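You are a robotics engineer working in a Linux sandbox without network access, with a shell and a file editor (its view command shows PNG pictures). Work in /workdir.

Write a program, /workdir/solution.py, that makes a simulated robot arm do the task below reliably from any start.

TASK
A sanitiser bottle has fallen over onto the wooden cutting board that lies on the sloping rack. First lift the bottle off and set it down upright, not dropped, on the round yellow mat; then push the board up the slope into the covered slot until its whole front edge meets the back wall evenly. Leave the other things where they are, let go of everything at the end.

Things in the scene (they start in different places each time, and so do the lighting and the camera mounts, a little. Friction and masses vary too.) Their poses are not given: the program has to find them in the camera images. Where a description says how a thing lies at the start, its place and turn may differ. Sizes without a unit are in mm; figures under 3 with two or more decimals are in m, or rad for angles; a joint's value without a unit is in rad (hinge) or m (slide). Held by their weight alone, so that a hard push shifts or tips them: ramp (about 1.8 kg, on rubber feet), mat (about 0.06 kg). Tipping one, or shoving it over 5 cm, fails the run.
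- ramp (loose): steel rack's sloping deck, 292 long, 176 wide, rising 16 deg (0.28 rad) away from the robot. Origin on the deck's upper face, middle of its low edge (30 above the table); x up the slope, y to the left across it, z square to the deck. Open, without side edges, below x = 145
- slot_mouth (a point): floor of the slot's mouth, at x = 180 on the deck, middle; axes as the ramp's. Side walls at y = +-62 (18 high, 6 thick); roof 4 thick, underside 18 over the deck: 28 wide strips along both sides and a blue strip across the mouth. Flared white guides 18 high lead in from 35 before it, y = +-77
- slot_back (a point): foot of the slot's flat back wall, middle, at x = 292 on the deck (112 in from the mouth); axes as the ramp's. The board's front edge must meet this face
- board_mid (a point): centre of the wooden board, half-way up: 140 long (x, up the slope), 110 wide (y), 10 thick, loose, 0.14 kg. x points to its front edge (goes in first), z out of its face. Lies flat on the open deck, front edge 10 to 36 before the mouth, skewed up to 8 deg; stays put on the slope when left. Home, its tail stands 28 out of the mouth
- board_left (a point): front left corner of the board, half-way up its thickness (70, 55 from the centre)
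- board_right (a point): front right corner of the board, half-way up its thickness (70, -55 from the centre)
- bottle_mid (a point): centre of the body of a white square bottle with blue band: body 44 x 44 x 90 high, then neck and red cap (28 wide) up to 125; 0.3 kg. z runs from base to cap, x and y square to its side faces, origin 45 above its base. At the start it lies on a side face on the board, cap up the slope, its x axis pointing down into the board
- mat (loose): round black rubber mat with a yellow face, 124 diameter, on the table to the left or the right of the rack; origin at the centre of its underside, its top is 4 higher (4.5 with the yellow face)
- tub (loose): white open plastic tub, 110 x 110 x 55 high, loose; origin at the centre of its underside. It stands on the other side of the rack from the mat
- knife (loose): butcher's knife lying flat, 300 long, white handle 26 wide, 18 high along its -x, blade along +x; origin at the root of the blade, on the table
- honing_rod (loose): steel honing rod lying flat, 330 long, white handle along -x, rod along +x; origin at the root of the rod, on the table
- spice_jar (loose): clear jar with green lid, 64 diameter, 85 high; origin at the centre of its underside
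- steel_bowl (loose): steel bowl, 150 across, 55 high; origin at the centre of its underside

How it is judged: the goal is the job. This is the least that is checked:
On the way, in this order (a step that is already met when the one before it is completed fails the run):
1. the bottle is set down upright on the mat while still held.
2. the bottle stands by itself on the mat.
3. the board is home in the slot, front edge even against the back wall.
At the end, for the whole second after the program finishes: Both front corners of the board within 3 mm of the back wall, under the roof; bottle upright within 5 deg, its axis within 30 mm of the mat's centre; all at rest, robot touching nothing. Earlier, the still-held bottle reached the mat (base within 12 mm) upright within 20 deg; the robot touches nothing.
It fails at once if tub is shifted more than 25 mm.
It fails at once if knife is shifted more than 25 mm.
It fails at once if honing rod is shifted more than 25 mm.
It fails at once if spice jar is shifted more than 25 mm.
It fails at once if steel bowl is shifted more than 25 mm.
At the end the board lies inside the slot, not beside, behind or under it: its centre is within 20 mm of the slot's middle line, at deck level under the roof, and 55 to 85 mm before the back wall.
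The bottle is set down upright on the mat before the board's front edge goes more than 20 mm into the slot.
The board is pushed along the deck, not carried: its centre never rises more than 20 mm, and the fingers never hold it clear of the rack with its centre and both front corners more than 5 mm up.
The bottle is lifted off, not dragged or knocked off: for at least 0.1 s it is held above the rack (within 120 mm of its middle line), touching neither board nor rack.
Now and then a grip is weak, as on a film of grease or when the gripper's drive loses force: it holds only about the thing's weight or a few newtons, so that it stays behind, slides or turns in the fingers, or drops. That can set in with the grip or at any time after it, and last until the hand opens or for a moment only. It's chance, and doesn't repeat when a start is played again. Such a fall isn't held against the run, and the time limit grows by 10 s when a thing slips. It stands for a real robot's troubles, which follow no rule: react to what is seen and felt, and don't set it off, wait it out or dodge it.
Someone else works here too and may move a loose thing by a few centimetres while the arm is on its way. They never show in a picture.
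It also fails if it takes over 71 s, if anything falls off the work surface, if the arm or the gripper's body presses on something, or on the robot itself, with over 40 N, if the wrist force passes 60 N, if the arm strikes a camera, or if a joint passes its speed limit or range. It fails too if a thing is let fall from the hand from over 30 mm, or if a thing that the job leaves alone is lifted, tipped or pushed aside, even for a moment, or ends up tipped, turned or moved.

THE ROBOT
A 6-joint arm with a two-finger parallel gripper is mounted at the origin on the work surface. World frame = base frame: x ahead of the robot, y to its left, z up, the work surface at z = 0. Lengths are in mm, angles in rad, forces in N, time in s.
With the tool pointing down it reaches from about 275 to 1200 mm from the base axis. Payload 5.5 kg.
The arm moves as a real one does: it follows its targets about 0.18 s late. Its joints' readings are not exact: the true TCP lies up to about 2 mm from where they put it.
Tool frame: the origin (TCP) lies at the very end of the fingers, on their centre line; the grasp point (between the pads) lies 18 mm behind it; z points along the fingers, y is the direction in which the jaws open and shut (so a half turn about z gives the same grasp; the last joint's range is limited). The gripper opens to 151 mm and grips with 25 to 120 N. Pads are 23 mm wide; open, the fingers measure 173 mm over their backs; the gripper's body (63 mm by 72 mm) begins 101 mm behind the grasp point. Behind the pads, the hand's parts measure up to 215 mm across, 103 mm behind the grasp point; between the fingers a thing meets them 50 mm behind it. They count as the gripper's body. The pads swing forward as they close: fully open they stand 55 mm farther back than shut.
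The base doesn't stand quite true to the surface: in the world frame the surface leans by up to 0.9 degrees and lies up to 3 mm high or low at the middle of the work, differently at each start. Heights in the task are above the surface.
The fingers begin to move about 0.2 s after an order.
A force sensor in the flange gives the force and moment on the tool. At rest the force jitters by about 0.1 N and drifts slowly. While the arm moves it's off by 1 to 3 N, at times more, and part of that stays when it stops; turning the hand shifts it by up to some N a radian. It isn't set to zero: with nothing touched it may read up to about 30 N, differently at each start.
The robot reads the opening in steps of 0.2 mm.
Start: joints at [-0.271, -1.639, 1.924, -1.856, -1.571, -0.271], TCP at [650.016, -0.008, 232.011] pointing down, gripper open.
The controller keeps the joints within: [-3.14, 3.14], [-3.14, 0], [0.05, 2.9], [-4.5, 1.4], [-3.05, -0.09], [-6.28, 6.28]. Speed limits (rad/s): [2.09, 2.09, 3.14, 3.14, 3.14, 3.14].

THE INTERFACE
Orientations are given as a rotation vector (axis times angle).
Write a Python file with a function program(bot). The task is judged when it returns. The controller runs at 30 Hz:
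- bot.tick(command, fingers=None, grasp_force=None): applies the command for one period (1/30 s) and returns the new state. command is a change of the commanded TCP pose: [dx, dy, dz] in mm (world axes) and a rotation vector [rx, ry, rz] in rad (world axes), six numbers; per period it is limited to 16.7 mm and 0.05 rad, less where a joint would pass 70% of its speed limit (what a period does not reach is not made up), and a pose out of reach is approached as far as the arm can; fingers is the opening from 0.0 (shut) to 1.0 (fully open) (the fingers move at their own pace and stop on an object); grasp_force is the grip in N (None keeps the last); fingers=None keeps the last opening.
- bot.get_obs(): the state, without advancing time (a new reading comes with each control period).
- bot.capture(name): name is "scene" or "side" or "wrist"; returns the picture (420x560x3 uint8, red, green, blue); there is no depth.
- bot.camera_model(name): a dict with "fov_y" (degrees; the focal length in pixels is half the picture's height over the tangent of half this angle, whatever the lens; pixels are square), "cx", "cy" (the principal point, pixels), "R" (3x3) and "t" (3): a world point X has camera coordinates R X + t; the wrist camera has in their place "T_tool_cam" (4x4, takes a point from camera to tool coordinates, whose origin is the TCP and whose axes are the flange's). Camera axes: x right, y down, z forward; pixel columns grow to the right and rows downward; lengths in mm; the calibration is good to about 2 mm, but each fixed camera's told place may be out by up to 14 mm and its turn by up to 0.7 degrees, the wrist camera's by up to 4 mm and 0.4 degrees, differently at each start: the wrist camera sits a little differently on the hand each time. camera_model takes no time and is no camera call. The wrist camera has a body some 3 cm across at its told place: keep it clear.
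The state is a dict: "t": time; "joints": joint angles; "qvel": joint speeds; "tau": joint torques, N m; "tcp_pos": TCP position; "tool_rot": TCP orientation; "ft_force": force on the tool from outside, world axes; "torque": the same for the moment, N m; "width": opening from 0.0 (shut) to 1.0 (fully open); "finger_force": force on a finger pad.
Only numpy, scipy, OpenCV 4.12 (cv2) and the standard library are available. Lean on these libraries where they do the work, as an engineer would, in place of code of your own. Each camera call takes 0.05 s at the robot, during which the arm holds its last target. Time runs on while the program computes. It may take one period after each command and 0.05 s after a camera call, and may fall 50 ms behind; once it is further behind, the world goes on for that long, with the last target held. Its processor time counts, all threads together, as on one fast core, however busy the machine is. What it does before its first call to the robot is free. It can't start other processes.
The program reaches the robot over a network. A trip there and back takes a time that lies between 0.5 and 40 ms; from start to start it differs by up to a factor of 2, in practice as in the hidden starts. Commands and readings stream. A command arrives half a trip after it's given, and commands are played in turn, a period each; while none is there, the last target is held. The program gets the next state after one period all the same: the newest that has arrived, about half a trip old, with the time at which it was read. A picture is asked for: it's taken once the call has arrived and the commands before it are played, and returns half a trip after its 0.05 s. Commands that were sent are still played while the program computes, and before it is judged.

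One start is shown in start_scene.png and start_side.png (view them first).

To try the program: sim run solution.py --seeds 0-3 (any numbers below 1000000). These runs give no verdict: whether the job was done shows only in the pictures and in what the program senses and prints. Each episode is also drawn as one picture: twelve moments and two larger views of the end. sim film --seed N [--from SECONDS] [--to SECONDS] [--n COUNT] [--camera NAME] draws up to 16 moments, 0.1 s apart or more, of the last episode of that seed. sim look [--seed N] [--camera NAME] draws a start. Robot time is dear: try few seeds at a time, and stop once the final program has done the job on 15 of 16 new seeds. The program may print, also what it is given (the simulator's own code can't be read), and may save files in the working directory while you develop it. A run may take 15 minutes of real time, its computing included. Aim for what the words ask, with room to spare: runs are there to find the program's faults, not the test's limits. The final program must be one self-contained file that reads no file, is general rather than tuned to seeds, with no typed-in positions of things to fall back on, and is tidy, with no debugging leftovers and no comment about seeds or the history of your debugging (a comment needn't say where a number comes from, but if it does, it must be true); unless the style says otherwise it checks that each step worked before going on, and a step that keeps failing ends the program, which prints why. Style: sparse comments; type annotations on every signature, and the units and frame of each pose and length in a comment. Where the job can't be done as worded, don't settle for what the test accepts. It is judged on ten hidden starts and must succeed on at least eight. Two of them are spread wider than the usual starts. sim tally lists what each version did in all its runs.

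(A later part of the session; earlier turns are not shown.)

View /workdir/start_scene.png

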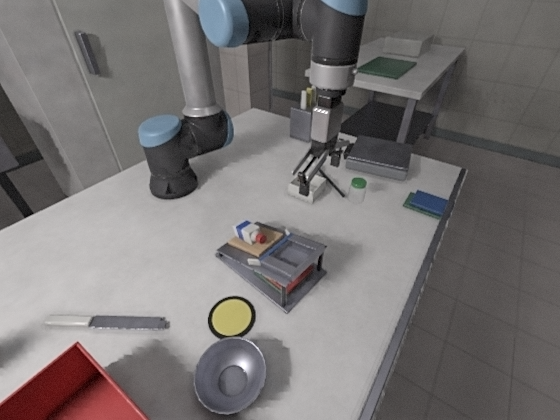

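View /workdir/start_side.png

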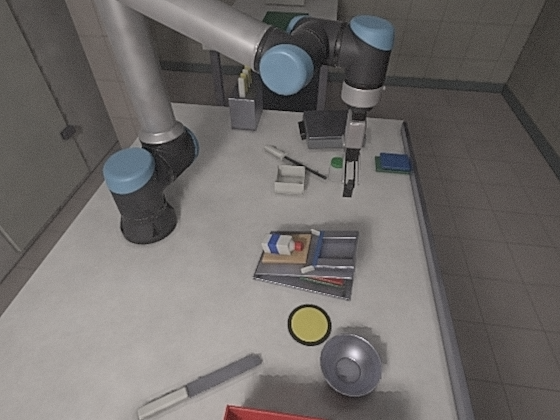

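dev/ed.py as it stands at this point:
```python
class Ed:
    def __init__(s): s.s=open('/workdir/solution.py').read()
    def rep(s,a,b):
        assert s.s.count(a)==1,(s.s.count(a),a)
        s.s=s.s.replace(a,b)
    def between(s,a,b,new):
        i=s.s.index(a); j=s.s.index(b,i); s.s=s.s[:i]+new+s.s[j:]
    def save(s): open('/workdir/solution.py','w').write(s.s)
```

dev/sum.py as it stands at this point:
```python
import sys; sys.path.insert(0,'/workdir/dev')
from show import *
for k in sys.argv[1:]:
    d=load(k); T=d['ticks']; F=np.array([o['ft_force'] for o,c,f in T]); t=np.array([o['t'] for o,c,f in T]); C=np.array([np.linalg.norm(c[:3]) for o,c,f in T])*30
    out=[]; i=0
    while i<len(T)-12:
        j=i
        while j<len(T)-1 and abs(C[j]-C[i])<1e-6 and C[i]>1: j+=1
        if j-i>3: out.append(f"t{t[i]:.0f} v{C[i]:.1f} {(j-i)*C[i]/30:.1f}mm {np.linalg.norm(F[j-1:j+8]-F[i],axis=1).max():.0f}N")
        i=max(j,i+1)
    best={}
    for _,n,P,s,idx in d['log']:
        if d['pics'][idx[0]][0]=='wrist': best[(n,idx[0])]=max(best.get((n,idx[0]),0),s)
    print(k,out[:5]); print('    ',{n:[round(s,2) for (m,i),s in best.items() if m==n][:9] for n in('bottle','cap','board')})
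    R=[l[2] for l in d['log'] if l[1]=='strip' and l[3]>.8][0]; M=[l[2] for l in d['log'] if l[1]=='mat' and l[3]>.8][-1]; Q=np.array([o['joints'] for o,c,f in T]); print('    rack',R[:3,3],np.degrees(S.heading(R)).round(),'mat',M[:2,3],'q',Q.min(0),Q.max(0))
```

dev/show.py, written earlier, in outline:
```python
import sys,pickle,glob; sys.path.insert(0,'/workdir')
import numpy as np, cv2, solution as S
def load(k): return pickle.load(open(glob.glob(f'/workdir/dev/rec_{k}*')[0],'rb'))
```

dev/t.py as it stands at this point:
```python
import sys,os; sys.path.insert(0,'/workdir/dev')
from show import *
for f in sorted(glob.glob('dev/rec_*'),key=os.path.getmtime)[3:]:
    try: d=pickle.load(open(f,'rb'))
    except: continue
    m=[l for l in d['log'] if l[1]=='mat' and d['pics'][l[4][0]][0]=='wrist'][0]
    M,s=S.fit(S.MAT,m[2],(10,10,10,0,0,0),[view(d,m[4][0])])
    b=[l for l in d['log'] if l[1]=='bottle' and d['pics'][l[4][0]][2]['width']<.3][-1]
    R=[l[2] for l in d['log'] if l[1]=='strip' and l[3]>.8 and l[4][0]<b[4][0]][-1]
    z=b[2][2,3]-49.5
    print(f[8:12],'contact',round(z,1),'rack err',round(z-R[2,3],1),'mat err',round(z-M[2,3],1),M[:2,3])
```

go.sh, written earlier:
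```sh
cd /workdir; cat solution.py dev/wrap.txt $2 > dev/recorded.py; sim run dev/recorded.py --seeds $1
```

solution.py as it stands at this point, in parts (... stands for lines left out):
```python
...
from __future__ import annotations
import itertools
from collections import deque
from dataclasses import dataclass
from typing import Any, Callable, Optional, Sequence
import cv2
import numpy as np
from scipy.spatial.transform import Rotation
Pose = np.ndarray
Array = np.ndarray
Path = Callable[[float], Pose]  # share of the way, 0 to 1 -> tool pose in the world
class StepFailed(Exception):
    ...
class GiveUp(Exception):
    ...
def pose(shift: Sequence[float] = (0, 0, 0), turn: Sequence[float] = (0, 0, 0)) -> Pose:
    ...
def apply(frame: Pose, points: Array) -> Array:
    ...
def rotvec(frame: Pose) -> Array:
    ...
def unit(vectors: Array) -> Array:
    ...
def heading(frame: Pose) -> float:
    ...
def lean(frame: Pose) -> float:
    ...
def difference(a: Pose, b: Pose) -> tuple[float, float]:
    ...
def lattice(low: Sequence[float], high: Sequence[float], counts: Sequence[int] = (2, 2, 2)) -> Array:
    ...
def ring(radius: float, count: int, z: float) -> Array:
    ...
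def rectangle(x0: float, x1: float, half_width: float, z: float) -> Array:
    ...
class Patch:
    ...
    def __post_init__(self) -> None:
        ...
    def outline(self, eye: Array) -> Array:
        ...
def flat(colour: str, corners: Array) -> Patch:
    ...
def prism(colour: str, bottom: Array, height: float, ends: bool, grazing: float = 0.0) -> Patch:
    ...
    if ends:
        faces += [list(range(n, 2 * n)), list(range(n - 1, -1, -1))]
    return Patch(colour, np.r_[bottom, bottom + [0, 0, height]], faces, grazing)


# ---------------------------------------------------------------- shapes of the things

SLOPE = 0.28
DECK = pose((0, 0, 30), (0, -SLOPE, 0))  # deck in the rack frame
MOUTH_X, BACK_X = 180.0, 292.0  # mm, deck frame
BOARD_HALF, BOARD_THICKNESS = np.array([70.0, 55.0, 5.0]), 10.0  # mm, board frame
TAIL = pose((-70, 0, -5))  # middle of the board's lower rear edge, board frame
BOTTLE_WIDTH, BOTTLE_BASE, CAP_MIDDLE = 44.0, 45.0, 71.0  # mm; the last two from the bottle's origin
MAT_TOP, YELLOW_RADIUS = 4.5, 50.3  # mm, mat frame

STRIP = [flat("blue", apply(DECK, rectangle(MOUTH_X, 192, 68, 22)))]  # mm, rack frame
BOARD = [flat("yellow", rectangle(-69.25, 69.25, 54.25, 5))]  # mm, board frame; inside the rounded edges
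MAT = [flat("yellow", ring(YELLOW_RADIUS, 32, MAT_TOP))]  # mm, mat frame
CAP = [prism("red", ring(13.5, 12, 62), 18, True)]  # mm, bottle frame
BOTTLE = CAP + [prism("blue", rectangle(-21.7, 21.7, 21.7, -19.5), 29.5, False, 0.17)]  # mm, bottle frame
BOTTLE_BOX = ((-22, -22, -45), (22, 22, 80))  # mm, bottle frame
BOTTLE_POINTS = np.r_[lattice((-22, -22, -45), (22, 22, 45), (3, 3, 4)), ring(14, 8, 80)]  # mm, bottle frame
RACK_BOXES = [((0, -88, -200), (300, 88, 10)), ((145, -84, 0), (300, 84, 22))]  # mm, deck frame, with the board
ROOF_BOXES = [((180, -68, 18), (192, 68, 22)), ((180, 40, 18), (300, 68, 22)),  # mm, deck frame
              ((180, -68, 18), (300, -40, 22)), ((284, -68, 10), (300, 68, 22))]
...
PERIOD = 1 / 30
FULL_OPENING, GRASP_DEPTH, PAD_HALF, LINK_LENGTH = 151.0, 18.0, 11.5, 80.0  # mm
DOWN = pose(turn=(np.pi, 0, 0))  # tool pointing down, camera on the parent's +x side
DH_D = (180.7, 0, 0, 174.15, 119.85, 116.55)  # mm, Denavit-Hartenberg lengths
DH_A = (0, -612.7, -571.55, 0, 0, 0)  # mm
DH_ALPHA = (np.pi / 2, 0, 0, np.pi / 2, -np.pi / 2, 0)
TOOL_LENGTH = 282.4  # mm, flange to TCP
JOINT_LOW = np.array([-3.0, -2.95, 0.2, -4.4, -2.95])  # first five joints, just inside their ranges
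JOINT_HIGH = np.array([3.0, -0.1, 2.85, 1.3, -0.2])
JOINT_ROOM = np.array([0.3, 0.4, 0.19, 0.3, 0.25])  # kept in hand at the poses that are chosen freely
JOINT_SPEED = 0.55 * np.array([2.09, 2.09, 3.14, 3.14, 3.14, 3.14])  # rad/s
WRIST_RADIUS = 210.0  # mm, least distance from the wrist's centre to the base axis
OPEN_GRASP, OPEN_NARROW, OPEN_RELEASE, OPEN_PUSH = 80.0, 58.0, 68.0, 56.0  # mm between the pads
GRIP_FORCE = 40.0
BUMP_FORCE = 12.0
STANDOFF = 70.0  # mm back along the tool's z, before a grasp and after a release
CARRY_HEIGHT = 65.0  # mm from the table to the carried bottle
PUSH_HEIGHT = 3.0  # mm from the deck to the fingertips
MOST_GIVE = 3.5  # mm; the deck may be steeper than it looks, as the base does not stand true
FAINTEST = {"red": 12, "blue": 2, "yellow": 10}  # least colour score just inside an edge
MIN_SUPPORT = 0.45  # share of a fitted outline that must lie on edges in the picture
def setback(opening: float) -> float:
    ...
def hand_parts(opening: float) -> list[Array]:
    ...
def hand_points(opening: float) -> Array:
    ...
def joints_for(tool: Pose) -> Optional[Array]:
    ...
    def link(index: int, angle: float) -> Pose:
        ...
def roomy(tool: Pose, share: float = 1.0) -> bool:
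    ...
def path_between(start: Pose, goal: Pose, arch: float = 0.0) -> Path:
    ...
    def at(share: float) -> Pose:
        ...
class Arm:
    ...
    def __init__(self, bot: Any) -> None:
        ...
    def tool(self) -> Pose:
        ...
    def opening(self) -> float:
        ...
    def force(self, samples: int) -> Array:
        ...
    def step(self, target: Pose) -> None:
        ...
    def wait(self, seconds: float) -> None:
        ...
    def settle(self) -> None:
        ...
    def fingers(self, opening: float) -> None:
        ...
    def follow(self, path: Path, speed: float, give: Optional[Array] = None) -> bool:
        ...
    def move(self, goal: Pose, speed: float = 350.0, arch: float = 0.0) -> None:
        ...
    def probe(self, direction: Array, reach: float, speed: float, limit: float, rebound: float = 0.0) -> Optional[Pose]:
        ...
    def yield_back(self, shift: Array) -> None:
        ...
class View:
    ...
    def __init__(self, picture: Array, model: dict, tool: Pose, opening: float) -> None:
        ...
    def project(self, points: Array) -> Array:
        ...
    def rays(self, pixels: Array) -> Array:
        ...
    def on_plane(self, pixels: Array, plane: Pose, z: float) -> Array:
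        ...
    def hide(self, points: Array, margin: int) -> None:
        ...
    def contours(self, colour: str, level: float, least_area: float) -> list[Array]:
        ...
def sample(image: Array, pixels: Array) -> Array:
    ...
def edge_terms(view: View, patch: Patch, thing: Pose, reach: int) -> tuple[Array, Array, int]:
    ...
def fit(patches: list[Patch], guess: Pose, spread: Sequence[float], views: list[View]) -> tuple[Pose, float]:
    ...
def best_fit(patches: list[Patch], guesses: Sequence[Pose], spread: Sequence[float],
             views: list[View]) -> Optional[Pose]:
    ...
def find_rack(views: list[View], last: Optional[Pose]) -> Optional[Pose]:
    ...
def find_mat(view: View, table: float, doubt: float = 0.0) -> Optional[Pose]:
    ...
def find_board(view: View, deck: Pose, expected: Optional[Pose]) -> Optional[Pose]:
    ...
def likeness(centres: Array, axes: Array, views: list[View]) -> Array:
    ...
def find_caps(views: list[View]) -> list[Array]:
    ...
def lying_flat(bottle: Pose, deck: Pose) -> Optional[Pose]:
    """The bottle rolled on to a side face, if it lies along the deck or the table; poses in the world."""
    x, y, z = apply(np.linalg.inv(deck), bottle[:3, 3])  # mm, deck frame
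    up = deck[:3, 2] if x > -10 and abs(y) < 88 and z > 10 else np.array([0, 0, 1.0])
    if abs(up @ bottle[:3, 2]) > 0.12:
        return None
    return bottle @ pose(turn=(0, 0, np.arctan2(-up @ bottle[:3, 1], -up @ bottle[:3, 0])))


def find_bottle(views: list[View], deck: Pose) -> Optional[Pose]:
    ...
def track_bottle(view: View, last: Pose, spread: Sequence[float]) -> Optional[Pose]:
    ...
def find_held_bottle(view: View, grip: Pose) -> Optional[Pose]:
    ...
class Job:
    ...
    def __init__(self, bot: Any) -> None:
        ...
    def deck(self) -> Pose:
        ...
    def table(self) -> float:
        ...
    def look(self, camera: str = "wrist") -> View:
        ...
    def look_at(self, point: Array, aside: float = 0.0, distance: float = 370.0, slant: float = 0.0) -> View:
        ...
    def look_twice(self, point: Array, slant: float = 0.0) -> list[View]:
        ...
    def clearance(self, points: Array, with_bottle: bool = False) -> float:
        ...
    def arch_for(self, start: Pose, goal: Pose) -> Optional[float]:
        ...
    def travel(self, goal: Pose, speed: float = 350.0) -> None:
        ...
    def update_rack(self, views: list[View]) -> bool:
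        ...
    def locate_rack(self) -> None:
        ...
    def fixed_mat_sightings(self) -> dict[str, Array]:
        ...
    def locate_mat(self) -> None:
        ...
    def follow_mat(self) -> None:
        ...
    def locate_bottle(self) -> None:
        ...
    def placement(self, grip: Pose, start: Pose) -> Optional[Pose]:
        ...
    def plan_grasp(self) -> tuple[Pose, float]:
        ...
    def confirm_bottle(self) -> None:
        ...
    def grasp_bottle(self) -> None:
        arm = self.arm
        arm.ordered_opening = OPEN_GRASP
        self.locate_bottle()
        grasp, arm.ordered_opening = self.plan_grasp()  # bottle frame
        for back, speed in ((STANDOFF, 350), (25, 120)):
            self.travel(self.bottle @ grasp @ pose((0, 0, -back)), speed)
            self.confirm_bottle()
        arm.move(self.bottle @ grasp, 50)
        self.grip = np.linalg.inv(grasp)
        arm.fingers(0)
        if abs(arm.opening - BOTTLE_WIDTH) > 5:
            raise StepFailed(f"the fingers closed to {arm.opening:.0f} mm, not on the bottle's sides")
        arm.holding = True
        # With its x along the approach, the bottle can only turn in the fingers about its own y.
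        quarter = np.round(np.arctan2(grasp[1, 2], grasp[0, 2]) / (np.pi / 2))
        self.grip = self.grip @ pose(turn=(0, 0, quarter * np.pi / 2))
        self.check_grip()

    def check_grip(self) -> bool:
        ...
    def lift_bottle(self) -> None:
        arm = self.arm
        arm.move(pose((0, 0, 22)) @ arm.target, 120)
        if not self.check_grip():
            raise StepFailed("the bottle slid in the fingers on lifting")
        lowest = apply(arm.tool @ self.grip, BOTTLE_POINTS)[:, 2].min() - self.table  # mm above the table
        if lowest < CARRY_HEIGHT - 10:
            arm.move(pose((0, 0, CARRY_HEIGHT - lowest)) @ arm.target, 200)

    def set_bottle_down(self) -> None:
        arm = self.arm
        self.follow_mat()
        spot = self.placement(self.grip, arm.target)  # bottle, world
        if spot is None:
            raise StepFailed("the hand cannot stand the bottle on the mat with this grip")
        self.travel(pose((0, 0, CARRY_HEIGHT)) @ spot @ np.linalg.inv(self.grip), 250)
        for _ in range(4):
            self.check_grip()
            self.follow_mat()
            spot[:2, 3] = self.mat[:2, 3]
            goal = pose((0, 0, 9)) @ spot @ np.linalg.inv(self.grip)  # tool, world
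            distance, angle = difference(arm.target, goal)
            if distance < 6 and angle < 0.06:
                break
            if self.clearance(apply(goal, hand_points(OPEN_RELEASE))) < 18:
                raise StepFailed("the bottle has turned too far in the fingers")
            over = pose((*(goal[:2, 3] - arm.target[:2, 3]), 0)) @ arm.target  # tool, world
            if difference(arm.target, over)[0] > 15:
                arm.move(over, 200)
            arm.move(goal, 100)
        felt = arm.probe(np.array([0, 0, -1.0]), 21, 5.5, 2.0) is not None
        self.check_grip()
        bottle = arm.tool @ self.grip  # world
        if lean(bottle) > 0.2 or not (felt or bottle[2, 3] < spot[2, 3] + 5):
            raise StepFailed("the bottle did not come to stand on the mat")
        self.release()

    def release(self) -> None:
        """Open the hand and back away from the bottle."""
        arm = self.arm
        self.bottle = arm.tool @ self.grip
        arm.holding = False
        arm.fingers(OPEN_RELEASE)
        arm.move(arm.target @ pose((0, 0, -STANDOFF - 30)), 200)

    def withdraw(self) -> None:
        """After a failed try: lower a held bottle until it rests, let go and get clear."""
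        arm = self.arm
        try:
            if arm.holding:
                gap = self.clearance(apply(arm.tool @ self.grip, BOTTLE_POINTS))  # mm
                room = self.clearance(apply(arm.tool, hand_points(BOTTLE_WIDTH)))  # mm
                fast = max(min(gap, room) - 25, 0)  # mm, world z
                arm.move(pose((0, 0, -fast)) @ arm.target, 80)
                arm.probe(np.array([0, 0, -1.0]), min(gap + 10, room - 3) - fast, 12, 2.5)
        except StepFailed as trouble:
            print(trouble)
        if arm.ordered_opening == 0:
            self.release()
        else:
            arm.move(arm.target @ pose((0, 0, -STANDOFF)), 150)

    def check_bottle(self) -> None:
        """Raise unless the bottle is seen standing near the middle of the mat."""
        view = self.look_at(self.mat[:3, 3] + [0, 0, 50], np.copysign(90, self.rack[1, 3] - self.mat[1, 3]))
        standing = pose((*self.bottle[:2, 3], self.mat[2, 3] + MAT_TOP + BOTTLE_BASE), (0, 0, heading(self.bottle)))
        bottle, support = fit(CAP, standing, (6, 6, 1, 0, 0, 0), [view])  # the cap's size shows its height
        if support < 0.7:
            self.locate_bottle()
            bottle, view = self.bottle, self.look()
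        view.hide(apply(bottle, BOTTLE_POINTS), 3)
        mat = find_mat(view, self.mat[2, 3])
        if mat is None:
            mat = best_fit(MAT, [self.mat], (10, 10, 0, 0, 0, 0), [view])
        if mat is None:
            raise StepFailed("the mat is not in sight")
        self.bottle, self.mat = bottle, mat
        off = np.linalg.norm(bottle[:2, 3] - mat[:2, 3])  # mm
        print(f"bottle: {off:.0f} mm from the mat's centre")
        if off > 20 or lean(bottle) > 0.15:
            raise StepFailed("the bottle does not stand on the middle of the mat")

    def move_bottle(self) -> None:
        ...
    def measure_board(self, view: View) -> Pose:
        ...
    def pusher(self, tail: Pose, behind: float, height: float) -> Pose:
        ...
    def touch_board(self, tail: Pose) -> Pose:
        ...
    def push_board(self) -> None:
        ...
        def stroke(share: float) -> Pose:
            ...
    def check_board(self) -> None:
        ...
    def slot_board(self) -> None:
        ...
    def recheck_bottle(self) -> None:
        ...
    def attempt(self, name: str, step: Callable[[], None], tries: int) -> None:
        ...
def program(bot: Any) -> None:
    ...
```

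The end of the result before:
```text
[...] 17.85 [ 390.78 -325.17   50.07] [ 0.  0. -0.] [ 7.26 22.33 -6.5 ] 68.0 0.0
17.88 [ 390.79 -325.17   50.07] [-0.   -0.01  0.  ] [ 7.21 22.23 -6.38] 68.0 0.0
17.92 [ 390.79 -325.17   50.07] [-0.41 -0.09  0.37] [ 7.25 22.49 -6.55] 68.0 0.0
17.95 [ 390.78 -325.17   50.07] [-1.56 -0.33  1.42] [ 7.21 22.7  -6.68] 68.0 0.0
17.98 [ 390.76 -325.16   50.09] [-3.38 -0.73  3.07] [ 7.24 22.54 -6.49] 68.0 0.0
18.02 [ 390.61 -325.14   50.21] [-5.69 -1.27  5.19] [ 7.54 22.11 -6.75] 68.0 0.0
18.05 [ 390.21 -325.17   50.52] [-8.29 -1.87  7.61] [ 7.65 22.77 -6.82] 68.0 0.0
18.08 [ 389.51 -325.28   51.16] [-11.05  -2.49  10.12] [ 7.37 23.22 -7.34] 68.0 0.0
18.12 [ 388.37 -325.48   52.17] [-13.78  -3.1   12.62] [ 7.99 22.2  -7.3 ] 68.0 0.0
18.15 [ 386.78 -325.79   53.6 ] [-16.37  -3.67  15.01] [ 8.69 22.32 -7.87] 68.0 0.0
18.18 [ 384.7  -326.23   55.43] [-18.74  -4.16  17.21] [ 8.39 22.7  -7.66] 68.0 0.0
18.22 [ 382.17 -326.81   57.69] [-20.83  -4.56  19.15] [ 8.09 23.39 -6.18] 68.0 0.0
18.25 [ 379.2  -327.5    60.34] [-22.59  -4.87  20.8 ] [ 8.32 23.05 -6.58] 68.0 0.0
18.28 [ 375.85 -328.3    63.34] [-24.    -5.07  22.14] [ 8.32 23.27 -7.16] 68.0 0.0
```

```bash
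cd /workdir; python3 - <<'E'
import sys; sys.path.insert(0,'dev')
from ed import Ed
e=Ed()
e.rep("pose((0, 0, 9)) @ spot","pose((0, 0, 7)) @ spot"); e.rep("np.array([0, 0, -1.0]), 21, 5.5, 2.0","-UP, 16, 3.5, 2.0")
e.rep("else np.array([0, 0, 1.0])","else UP")
e.rep("SLOPE = 0.28\n","UP = np.array([0, 0, 1.0])\nSLOPE = 0.28\n")
e.rep("""            distance, angle = difference(arm.target, goal)
            if distance < 6 and angle < 0.06:
                break
""","""            shift = (goal - arm.target)[:3, 3]  # mm, world
            if np.hypot(*shift[:2]) < 6 and shift[2] > -3 and difference(arm.target, goal)[1] < 0.06:
                break
""")
e.rep("""            over = pose((*(goal[:2, 3] - arm.target[:2, 3]), 0)) @ arm.target  # tool, world
            if difference(arm.target, over)[0] > 15:
                arm.move(over, 200)
""","""            if np.hypot(*shift[:2]) > 15 and shift[2] < -15:
                arm.move(pose((0, 0, -shift[2])) @ goal, 200)
""")
e.between("    def withdraw","    def check_bottle",'''    def room_below(self, points: Array) -> float:
        """How far (mm) world points (mm) can sink before they meet the table or the rack."""
        return float(next(drop for drop in itertools.count(0, 2) if self.clearance(points - drop * UP) < 0))

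    def lower_load(self) -> None:
        """Lower a badly held bottle where it is, until it rests on something."""
        arm = self.arm
        grip = find_held_bottle(self.look(), self.grip)
        if grip is None:
            doubt = 35.0  # mm
        else:
            doubt, self.grip = 8.0, grip
        gap = self.room_below(apply(arm.tool @ self.grip, BOTTLE_POINTS))  # mm
        room = self.room_below(apply(arm.tool, hand_points(BOTTLE_WIDTH))) - 4  # mm
        fast = max(min(gap - doubt, room), 0)  # mm
        arm.move(pose(-fast * UP) @ arm.target, 80)
        arm.probe(-UP, min(gap + doubt + 10, room) - fast, 5, 2.0)

    def withdraw(self) -> None:
        """After a failed try: put down what is still held, let go and get clear."""
        arm = self.arm
        arm.holding = False
        if arm.ordered_opening > 0:
            arm.move(arm.target @ pose((0, 0, -STANDOFF)), 150)
            return
        arm.fingers(0)
        try:
            if arm.opening > 10:
                self.lower_load()
        finally:
            self.release()

''')
e.rep("""        arm.holding = True
        # With""","""        if arm.state["finger_force"] < GRIP_FORCE / 2:
            raise StepFailed("the grip is weak")
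        arm.holding = True
        # With""")
# keep the grip's axes right before any check can fail
e.rep("""        self.grip = np.linalg.inv(grasp)
        arm.fingers(0)""","""        # With its x along the approach, the bottle can only turn in the fingers about its own y.
        quarters = np.round(np.arctan2(grasp[1, 2], grasp[0, 2]) / (np.pi / 2))
        self.grip = np.linalg.inv(grasp) @ pose(turn=(0, 0, quarters * np.pi / 2))
        arm.fingers(0)""")
e.between("        # With its x along the approach, the bottle can only turn in the fingers about its own y.\n        quarter =","        self.check_grip()","")
e.save()
E
cat > dev/inj.txt <<'E'


# dev-only fault injection: loosen the fingers for a few periods, some time after the first grip
_DELAY, _TICKS, _GAP = eval(open('/workdir/dev/inj.cfg').read())
_tick=_Rec.tick
def _itick(s,c,f=None,g=None):
    s.t0=getattr(s,'t0',None); s.n=getattr(s,'n',0)
    o=s.b.get_obs()
    if s.t0 is None and f==0 and o['finger_force']>30: s.t0=o['t']
    if s.t0 is not None and o['t']>s.t0+_DELAY and s.n<_TICKS:
        if s.n==0: print('INJECT at',round(o['t'],2),o['tcp_pos'].round())
        s.n+=1; f=_GAP/151
    return _tick(s,c,f,g)
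_Rec.tick=_itick
E
t(){ echo "$2" > dev/inj.cfg; bash dev/go.sh $1 dev/inj.txt | grep -v -E "find the (rack|mat): done"; }; t 20 "(0.2,12,45)"; t 21 "(2.3,8,46)"; t 22 "(3.4,3,44)"
```

```text
seed 20: ran (54.96 s, 0.16 s of it while the program computed)
  peaks (forces smoothed over 0.04 s; joint_speed as a share of its limit): {'wrist_N': 8.12, 'joint_speed': 0.52}; upsets: ['mat was moved 26 mm at 1.7 s']
  printed:
    INJECT at 10.24 [490.  16.  74.]
    stand the bottle on the mat, try 1, at 14.0 s: the bottle slid in the fingers on lifting
    bottle: 2 mm from the mat's centre
    stand the bottle on the mat: done at 33.9 s
    board: front corners -0.0 and -0.6 mm from the back wall
    push the board home: done at 51.4 s
    bottle: 2 mm from the mat's centre
    check the bottle again: done at 53.6 s
    rec 182986368_19.47
seed 20 drawn, picture: /workdir/pics/film_30_20.png
1 run
seed 21: stopped at 81.00 s: out of time (81.0 s, 0.38 s of it while the program computed)
  peaks (forces smoothed over 0.04 s; joint_speed as a share of its limit): {'wrist_N': 6.31, 'joint_speed': 0.5}
  printed:
    INJECT at 12.8 [514. -21. 110.]
    stand the bottle on the mat, try 1, at 15.8 s: the bottle slipped out of the fingers
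    stand the bottle on the mat, try 2, at 37.9 s: the mat is not in sight
    stand the bottle on the mat, try 3, at 64.0 s: the mat is not in sight
    rec 872332158_11.33
seed 21 drawn, picture: /workdir/pics/film_31_21.png
1 run
seed 22: ran (42.73 s, 0.05 s of it while the program computed)
  peaks (forces smoothed over 0.04 s; joint_speed as a share of its limit): {'wrist_N': 6.48, 'joint_speed': 0.52}
  printed:
    INJECT at 13.67 [ 471. -301.  105.]
    bottle: 1 mm from the mat's centre
    stand the bottle on the mat: done at 22.1 s
    board: front corners -0.0 and -0.5 mm from the back wall
    push the board home: done at 39.2 s
    bottle: 1 mm from the mat's centre
    check the bottle again: done at 41.4 s
    rec 756362253_7.48
seed 22 drawn, picture: /workdir/pics/film_32_22.png
1 run
```

View /workdir/pics/film_31_21.png

```bash
cd /workdir; ls dev/rec_8723*; python3 dev/show.py 8723 11 42; python3 dev/sum.py 1829 7563 | grep v3
```

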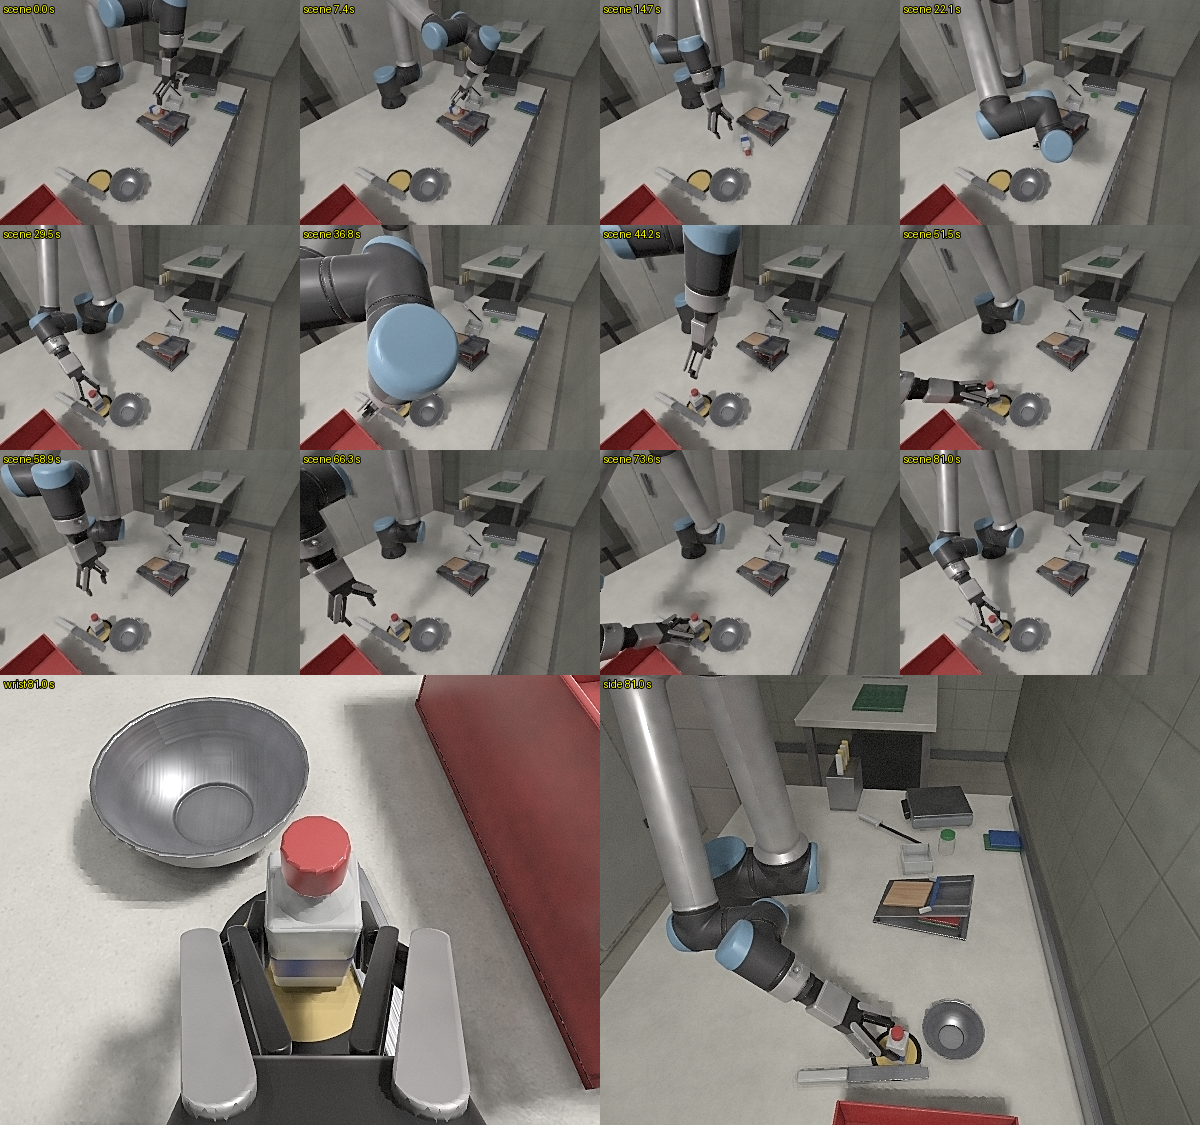

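```text
1829 ['t12 v5.0 0.8mm 8N', 't27 v3.5 9.2mm 13N', 't38 v4.0 8.8mm 6N', 't47 v4.0 6.7mm 8N']
7563 ['t16 v3.5 6.2mm 11N', 't26 v4.0 6.9mm 7N', 't35 v4.0 7.7mm 6N']
ls: cannot access 'dev/rec_8723*': No such file or directory
Traceback (most recent call last):
  File "/workdir/dev/show.py", line 8, in <module>
    d=load(sys.argv[1]); t0,t1=(float(sys.argv[2]),float(sys.argv[3])) if len(sys.argv)>2 else (0,99)
  File "/workdir/dev/show.py", line 4, in load
    def load(k): return pickle.load(open(glob.glob(f'/workdir/dev/rec_{k}*')[0],'rb'))
                                         ~~~~~~~~~~~~~~~~~~~~~~~~~~~~~~~~~~~^^^
IndexError: list index out of range
```

```bash
cd /workdir; cat > dev/stop.txt <<'E'


_tick2=_Rec.tick
def _stick(s,c,f=None,g=None):
    if s.b.get_obs()['t']>float(open('/workdir/dev/stop.cfg').read()): raise GiveUp('dev stop')
    return _tick2(s,c,f,g)
_Rec.tick=_stick
E
echo 29 > dev/stop.cfg; bash dev/go.sh 21 dev/stop.txt; k=$(ls -t dev/rec_* | head -1 | cut -c9-14); python3 dev/show.py $k 14 30
```

View /workdir/dev/m.png

```text
seed 21: ran (30.34 s, 0.15 s of it while the program computed)
  peaks (forces smoothed over 0.04 s; joint_speed as a share of its limit): {'wrist_N': 6.1, 'joint_speed': 0.49}
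  printed:
    find the rack: done at 0.1 s
    find the mat: done at 2.7 s
    stand the bottle on the mat, try 1, at 25.8 s: the mat is not in sight
    stopped: dev stop
    rec 247238204_11.33
seed 21 drawn, picture: /workdir/pics/film_33_21.png
1 run
14 wrist 15.2 bottle 0.98 [ 531.46 -415.16  117.57] [-0.01  0.    1.  ] [-2.66  1.01 -9.34] [ 0.74  0.   -0.67]
15 side 15.3 mat 0.28 [ 520.18 -407.97    2.68] -0.0
16 scene 15.4 mat 0.53 [ 526.27 -413.71    2.68] -0.0
17 wrist 16.8 bottle 0.53 [ 532.18 -415.97   58.92] [ 0. -0.  1.] [-2.95  1.02 -9.33] [ 0.75  0.   -0.66]
17 wrist 16.8 cap 1.0 [ 532.41 -416.01   59.01] -9.8
19 scene 16.9 mat 0.47 [ 527.01 -414.06    2.68] 0.0
20 wrist 17.4 bottle 0.59 [ 532.31 -415.97   58.88] [ 0. -0.  1.] [-2.88  1.01 -9.26] [ 0.75  0.   -0.67]
20 wrist 17.4 cap 1.0 [ 532.46 -416.     58.92] -9.8
21 wrist 20.8 cap 0.61 [ 535.18 -409.13   51.97] -9.8
22 wrist 21.6 strip 0.0 [443.32  84.6   -0.62] -9.6
22 wrist 21.6 bottle 0.0 [ 560.67 -473.1   119.23] [-0.34  0.93  0.16] [ 61.59 122.39  97.56] [-0.34 -0.93 -0.16]
23 wrist 22.9 strip 0.0 [443.32  84.6   -0.62] -9.6
23 wrist 22.9 bottle 0.0 [ 560.67 -473.1   119.23] [-0.34  0.93  0.16] [ 61.61 -17.56  97.62] [-0.34 -0.93 -0.16]
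24 wrist 24.4 bottle 0.91 [ 534.64 -415.18   51.56] [0.02 0.1  0.99] [ 51.72 -67.8  178.59] [-0.55 -0.1  -0.83]
25 wrist 25.7 bottle 0.91 [ 534.64 -415.18   51.56] [0.02 0.1  0.99] [ 51.73  71.99 178.63] [-0.55 -0.1  -0.83]
26 wrist 25.8 mat 0.25 [ 528.26 -416.64    2.68] 0.0
27 wrist 27.1 strip 0.0 [443.32  84.6   -0.62] -9.6
27 wrist 27.1 bottle 0.04 [ 558.67 -474.57  140.71] [-0.31  0.93 -0.2 ] [ 57.42 124.6   76.16] [-0.31 -0.93  0.2 ]
28 wrist 28.5 strip 0.0 [443.32  84.6   -0.62] -9.6
28 wrist 28.5 bottle 0.04 [ 558.67 -474.57  140.71] [-0.31  0.93 -0.2 ] [ 57.42 -15.25  76.14] [-0.31 -0.93  0.2 ]
```

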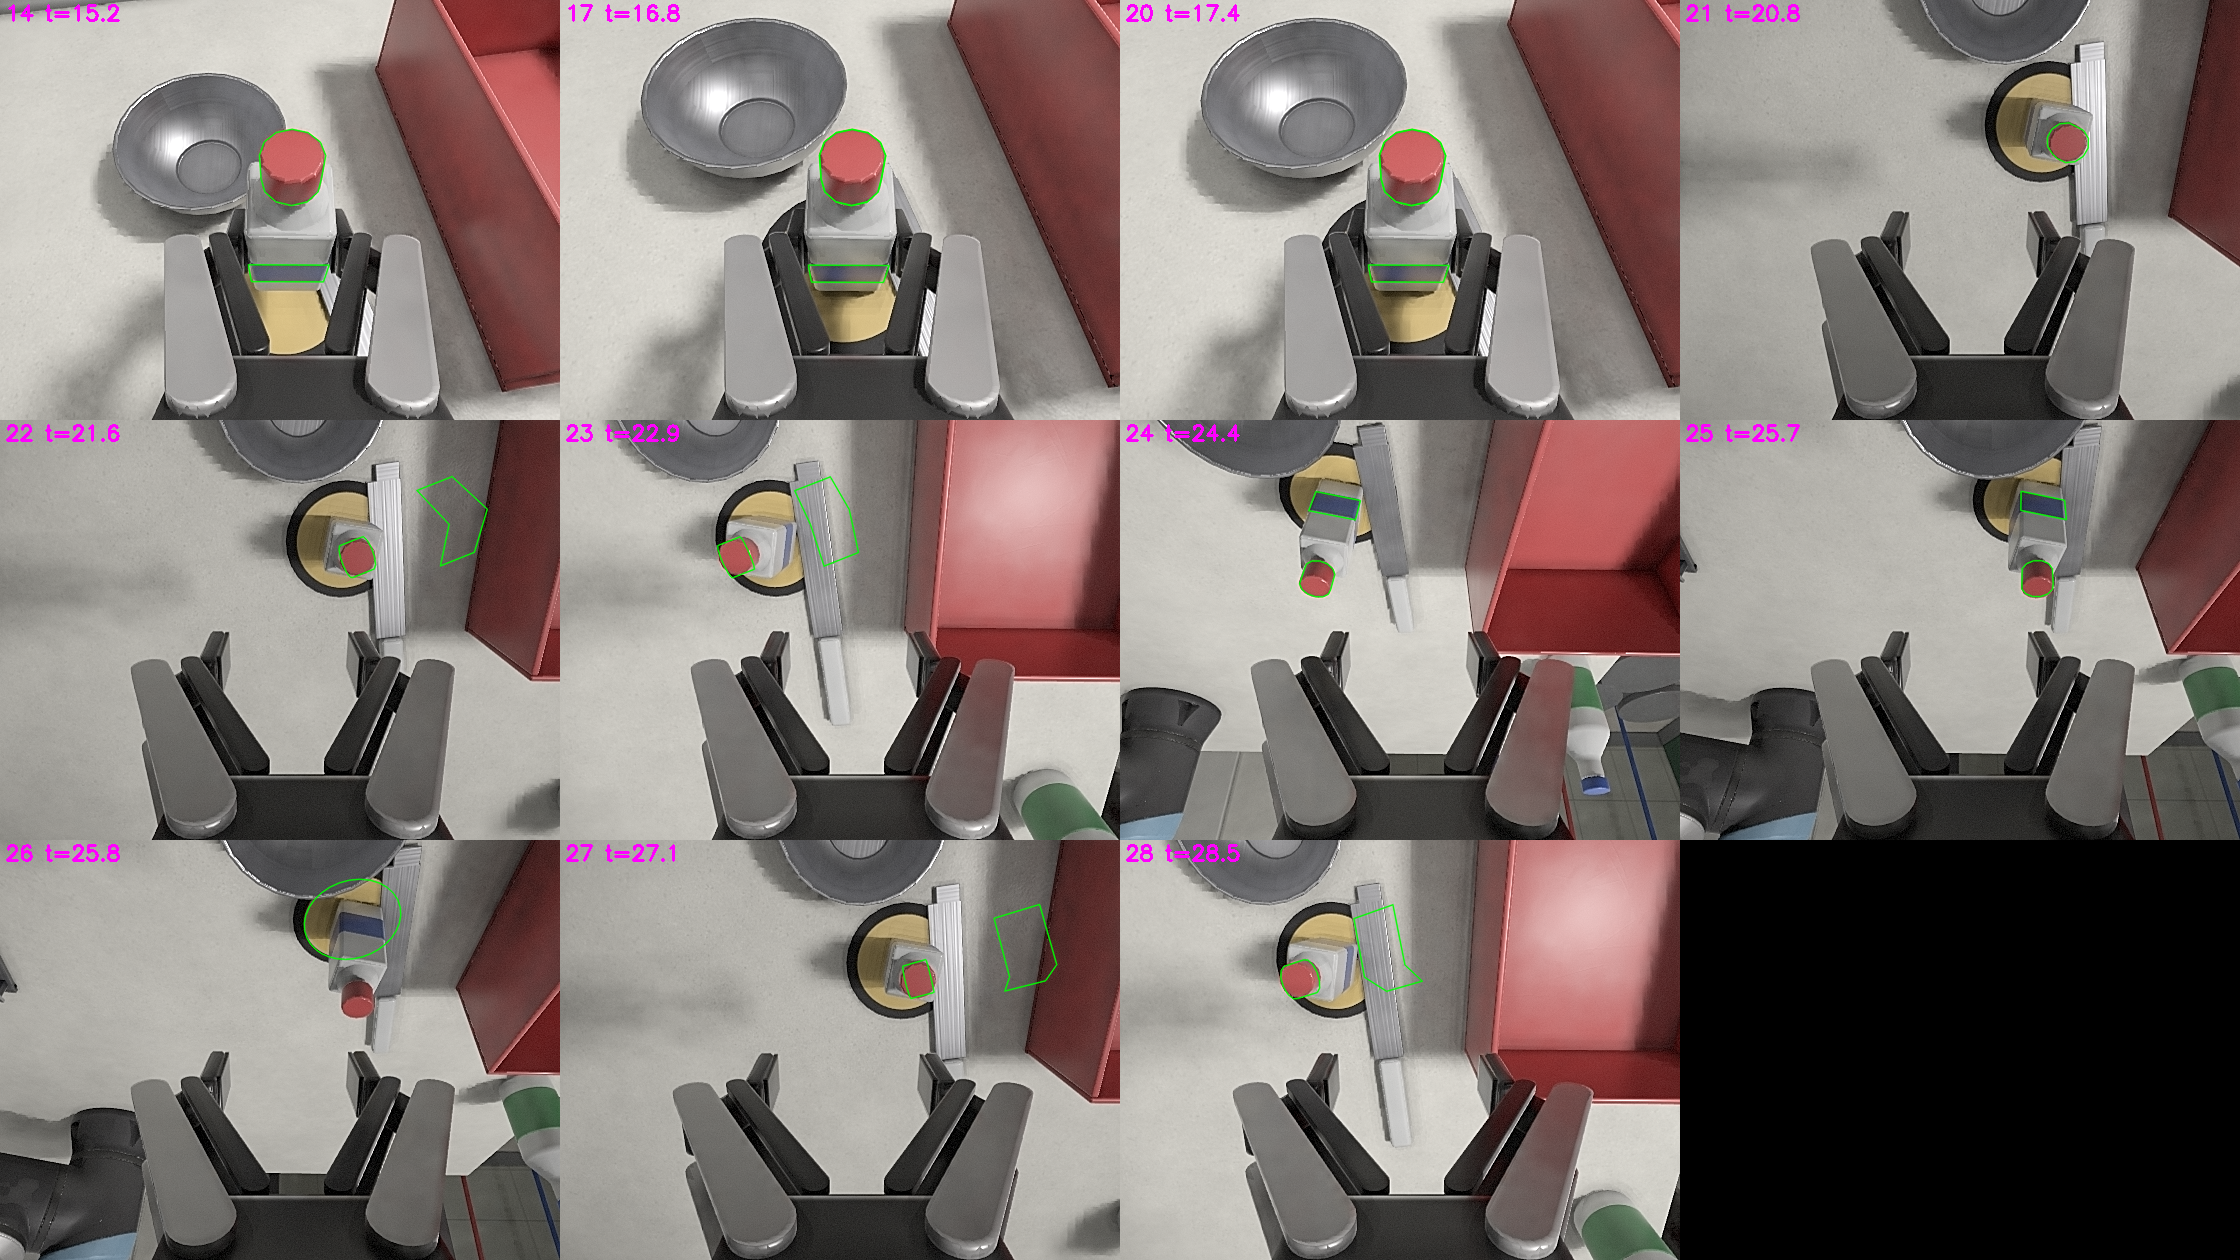

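```bash
cd /workdir; for s in $(seq 100 171); do p=$(sim look --seed $s --camera side | sed 's/picture: //'); cp $p dev/looks/s_$s.png; done; python3 - <<'E'
import cv2,numpy as np
ims=[]
for s in range(100,172):
    im=cv2.imread(f'dev/looks/s_{s}.png'); b,g,r=cv2.split(im.astype(float)); m=((g-b)>38)&(r-g<25); m[:120]=0
    n,l,st,c=cv2.connectedComponentsWithStats(m.astype(np.uint8)); k=1+st[1:,4].argmax() if n>1 else 0; x,y=c[k].astype(int)
    p=cv2.copyMakeBorder(im,60,60,60,60,0)[y+20:y+100,x+15:x+105]; p=cv2.resize(p,None,fx=2,fy=2,interpolation=cv2.INTER_CUBIC); cv2.putText(p,str(s),(2,14),0,.5,(255,0,255),1); ims.append(p)
cv2.imwrite('dev/m.png',np.vstack([np.hstack(ims[i:i+9]) for i in range(0,72,9)]))
E
cat > dev/t.py <<'E'
import sys,os; sys.path.insert(0,'/workdir/dev')
from show import *
for f in sorted(glob.glob('dev/rec_*'),key=os.path.getmtime)[-14:]:
    d=pickle.load(open(f,'rb'))
    c=[l for l in d['log'] if l[1]=='cap' and d['pics'][l[4][0]][2]['width']>.35]
    if c: c=c[0]; e=S.edge_terms(view(d,c[4][0]),S.CAP[0],c[2],3); print(f[8:12],round(c[3],2),len(e[0]),e[2],e[0].mean().round(2),e[0].std().round(2))
E
python3 dev/t.py; python3 dev/show.py 2472 0 14 | grep mat
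```

```text
1100 0.96 28 28 -0.3 0.52
5019 0.93 28 28 -0.19 0.81
4261 0.86 28 28 -0.33 0.72
5535 0.86 28 28 -0.25 0.79
5453 0.82 28 28 -0.27 0.87
6111 0.82 28 28 -0.41 0.81
5364 0.79 28 28 -0.35 0.91
6825 1.0 28 28 0.14 0.55
0143 0.93 28 28 -0.2 0.69
4405 0.82 28 28 -0.27 0.77
0062 1.0 28 28 -0.09 0.48
1829 0.96 28 28 -0.27 0.53
7563 1.0 28 28 -0.24 0.4
2472 0.61 28 28 -0.9 0.91
1 side 0.1 mat 0.69 [ 522.25 -417.83    0.16] -0.0
2 scene 0.2 mat 0.72 [ 524.41 -413.01    0.16] -0.0
3 wrist 2.6 mat 0.7 [ 532.03 -415.98    2.68] 0.0
4 side 2.7 mat 0.66 [ 522.87 -419.41    2.68] 0.0
5 scene 2.7 mat 0.72 [ 525.93 -413.59    2.68] -0.0
12 side 11.6 mat 0.69 [ 522.54 -419.02    2.68] -0.0
13 scene 11.7 mat 0.72 [ 525.9  -413.69    2.68] -0.0
```

View /workdir/dev/m.png

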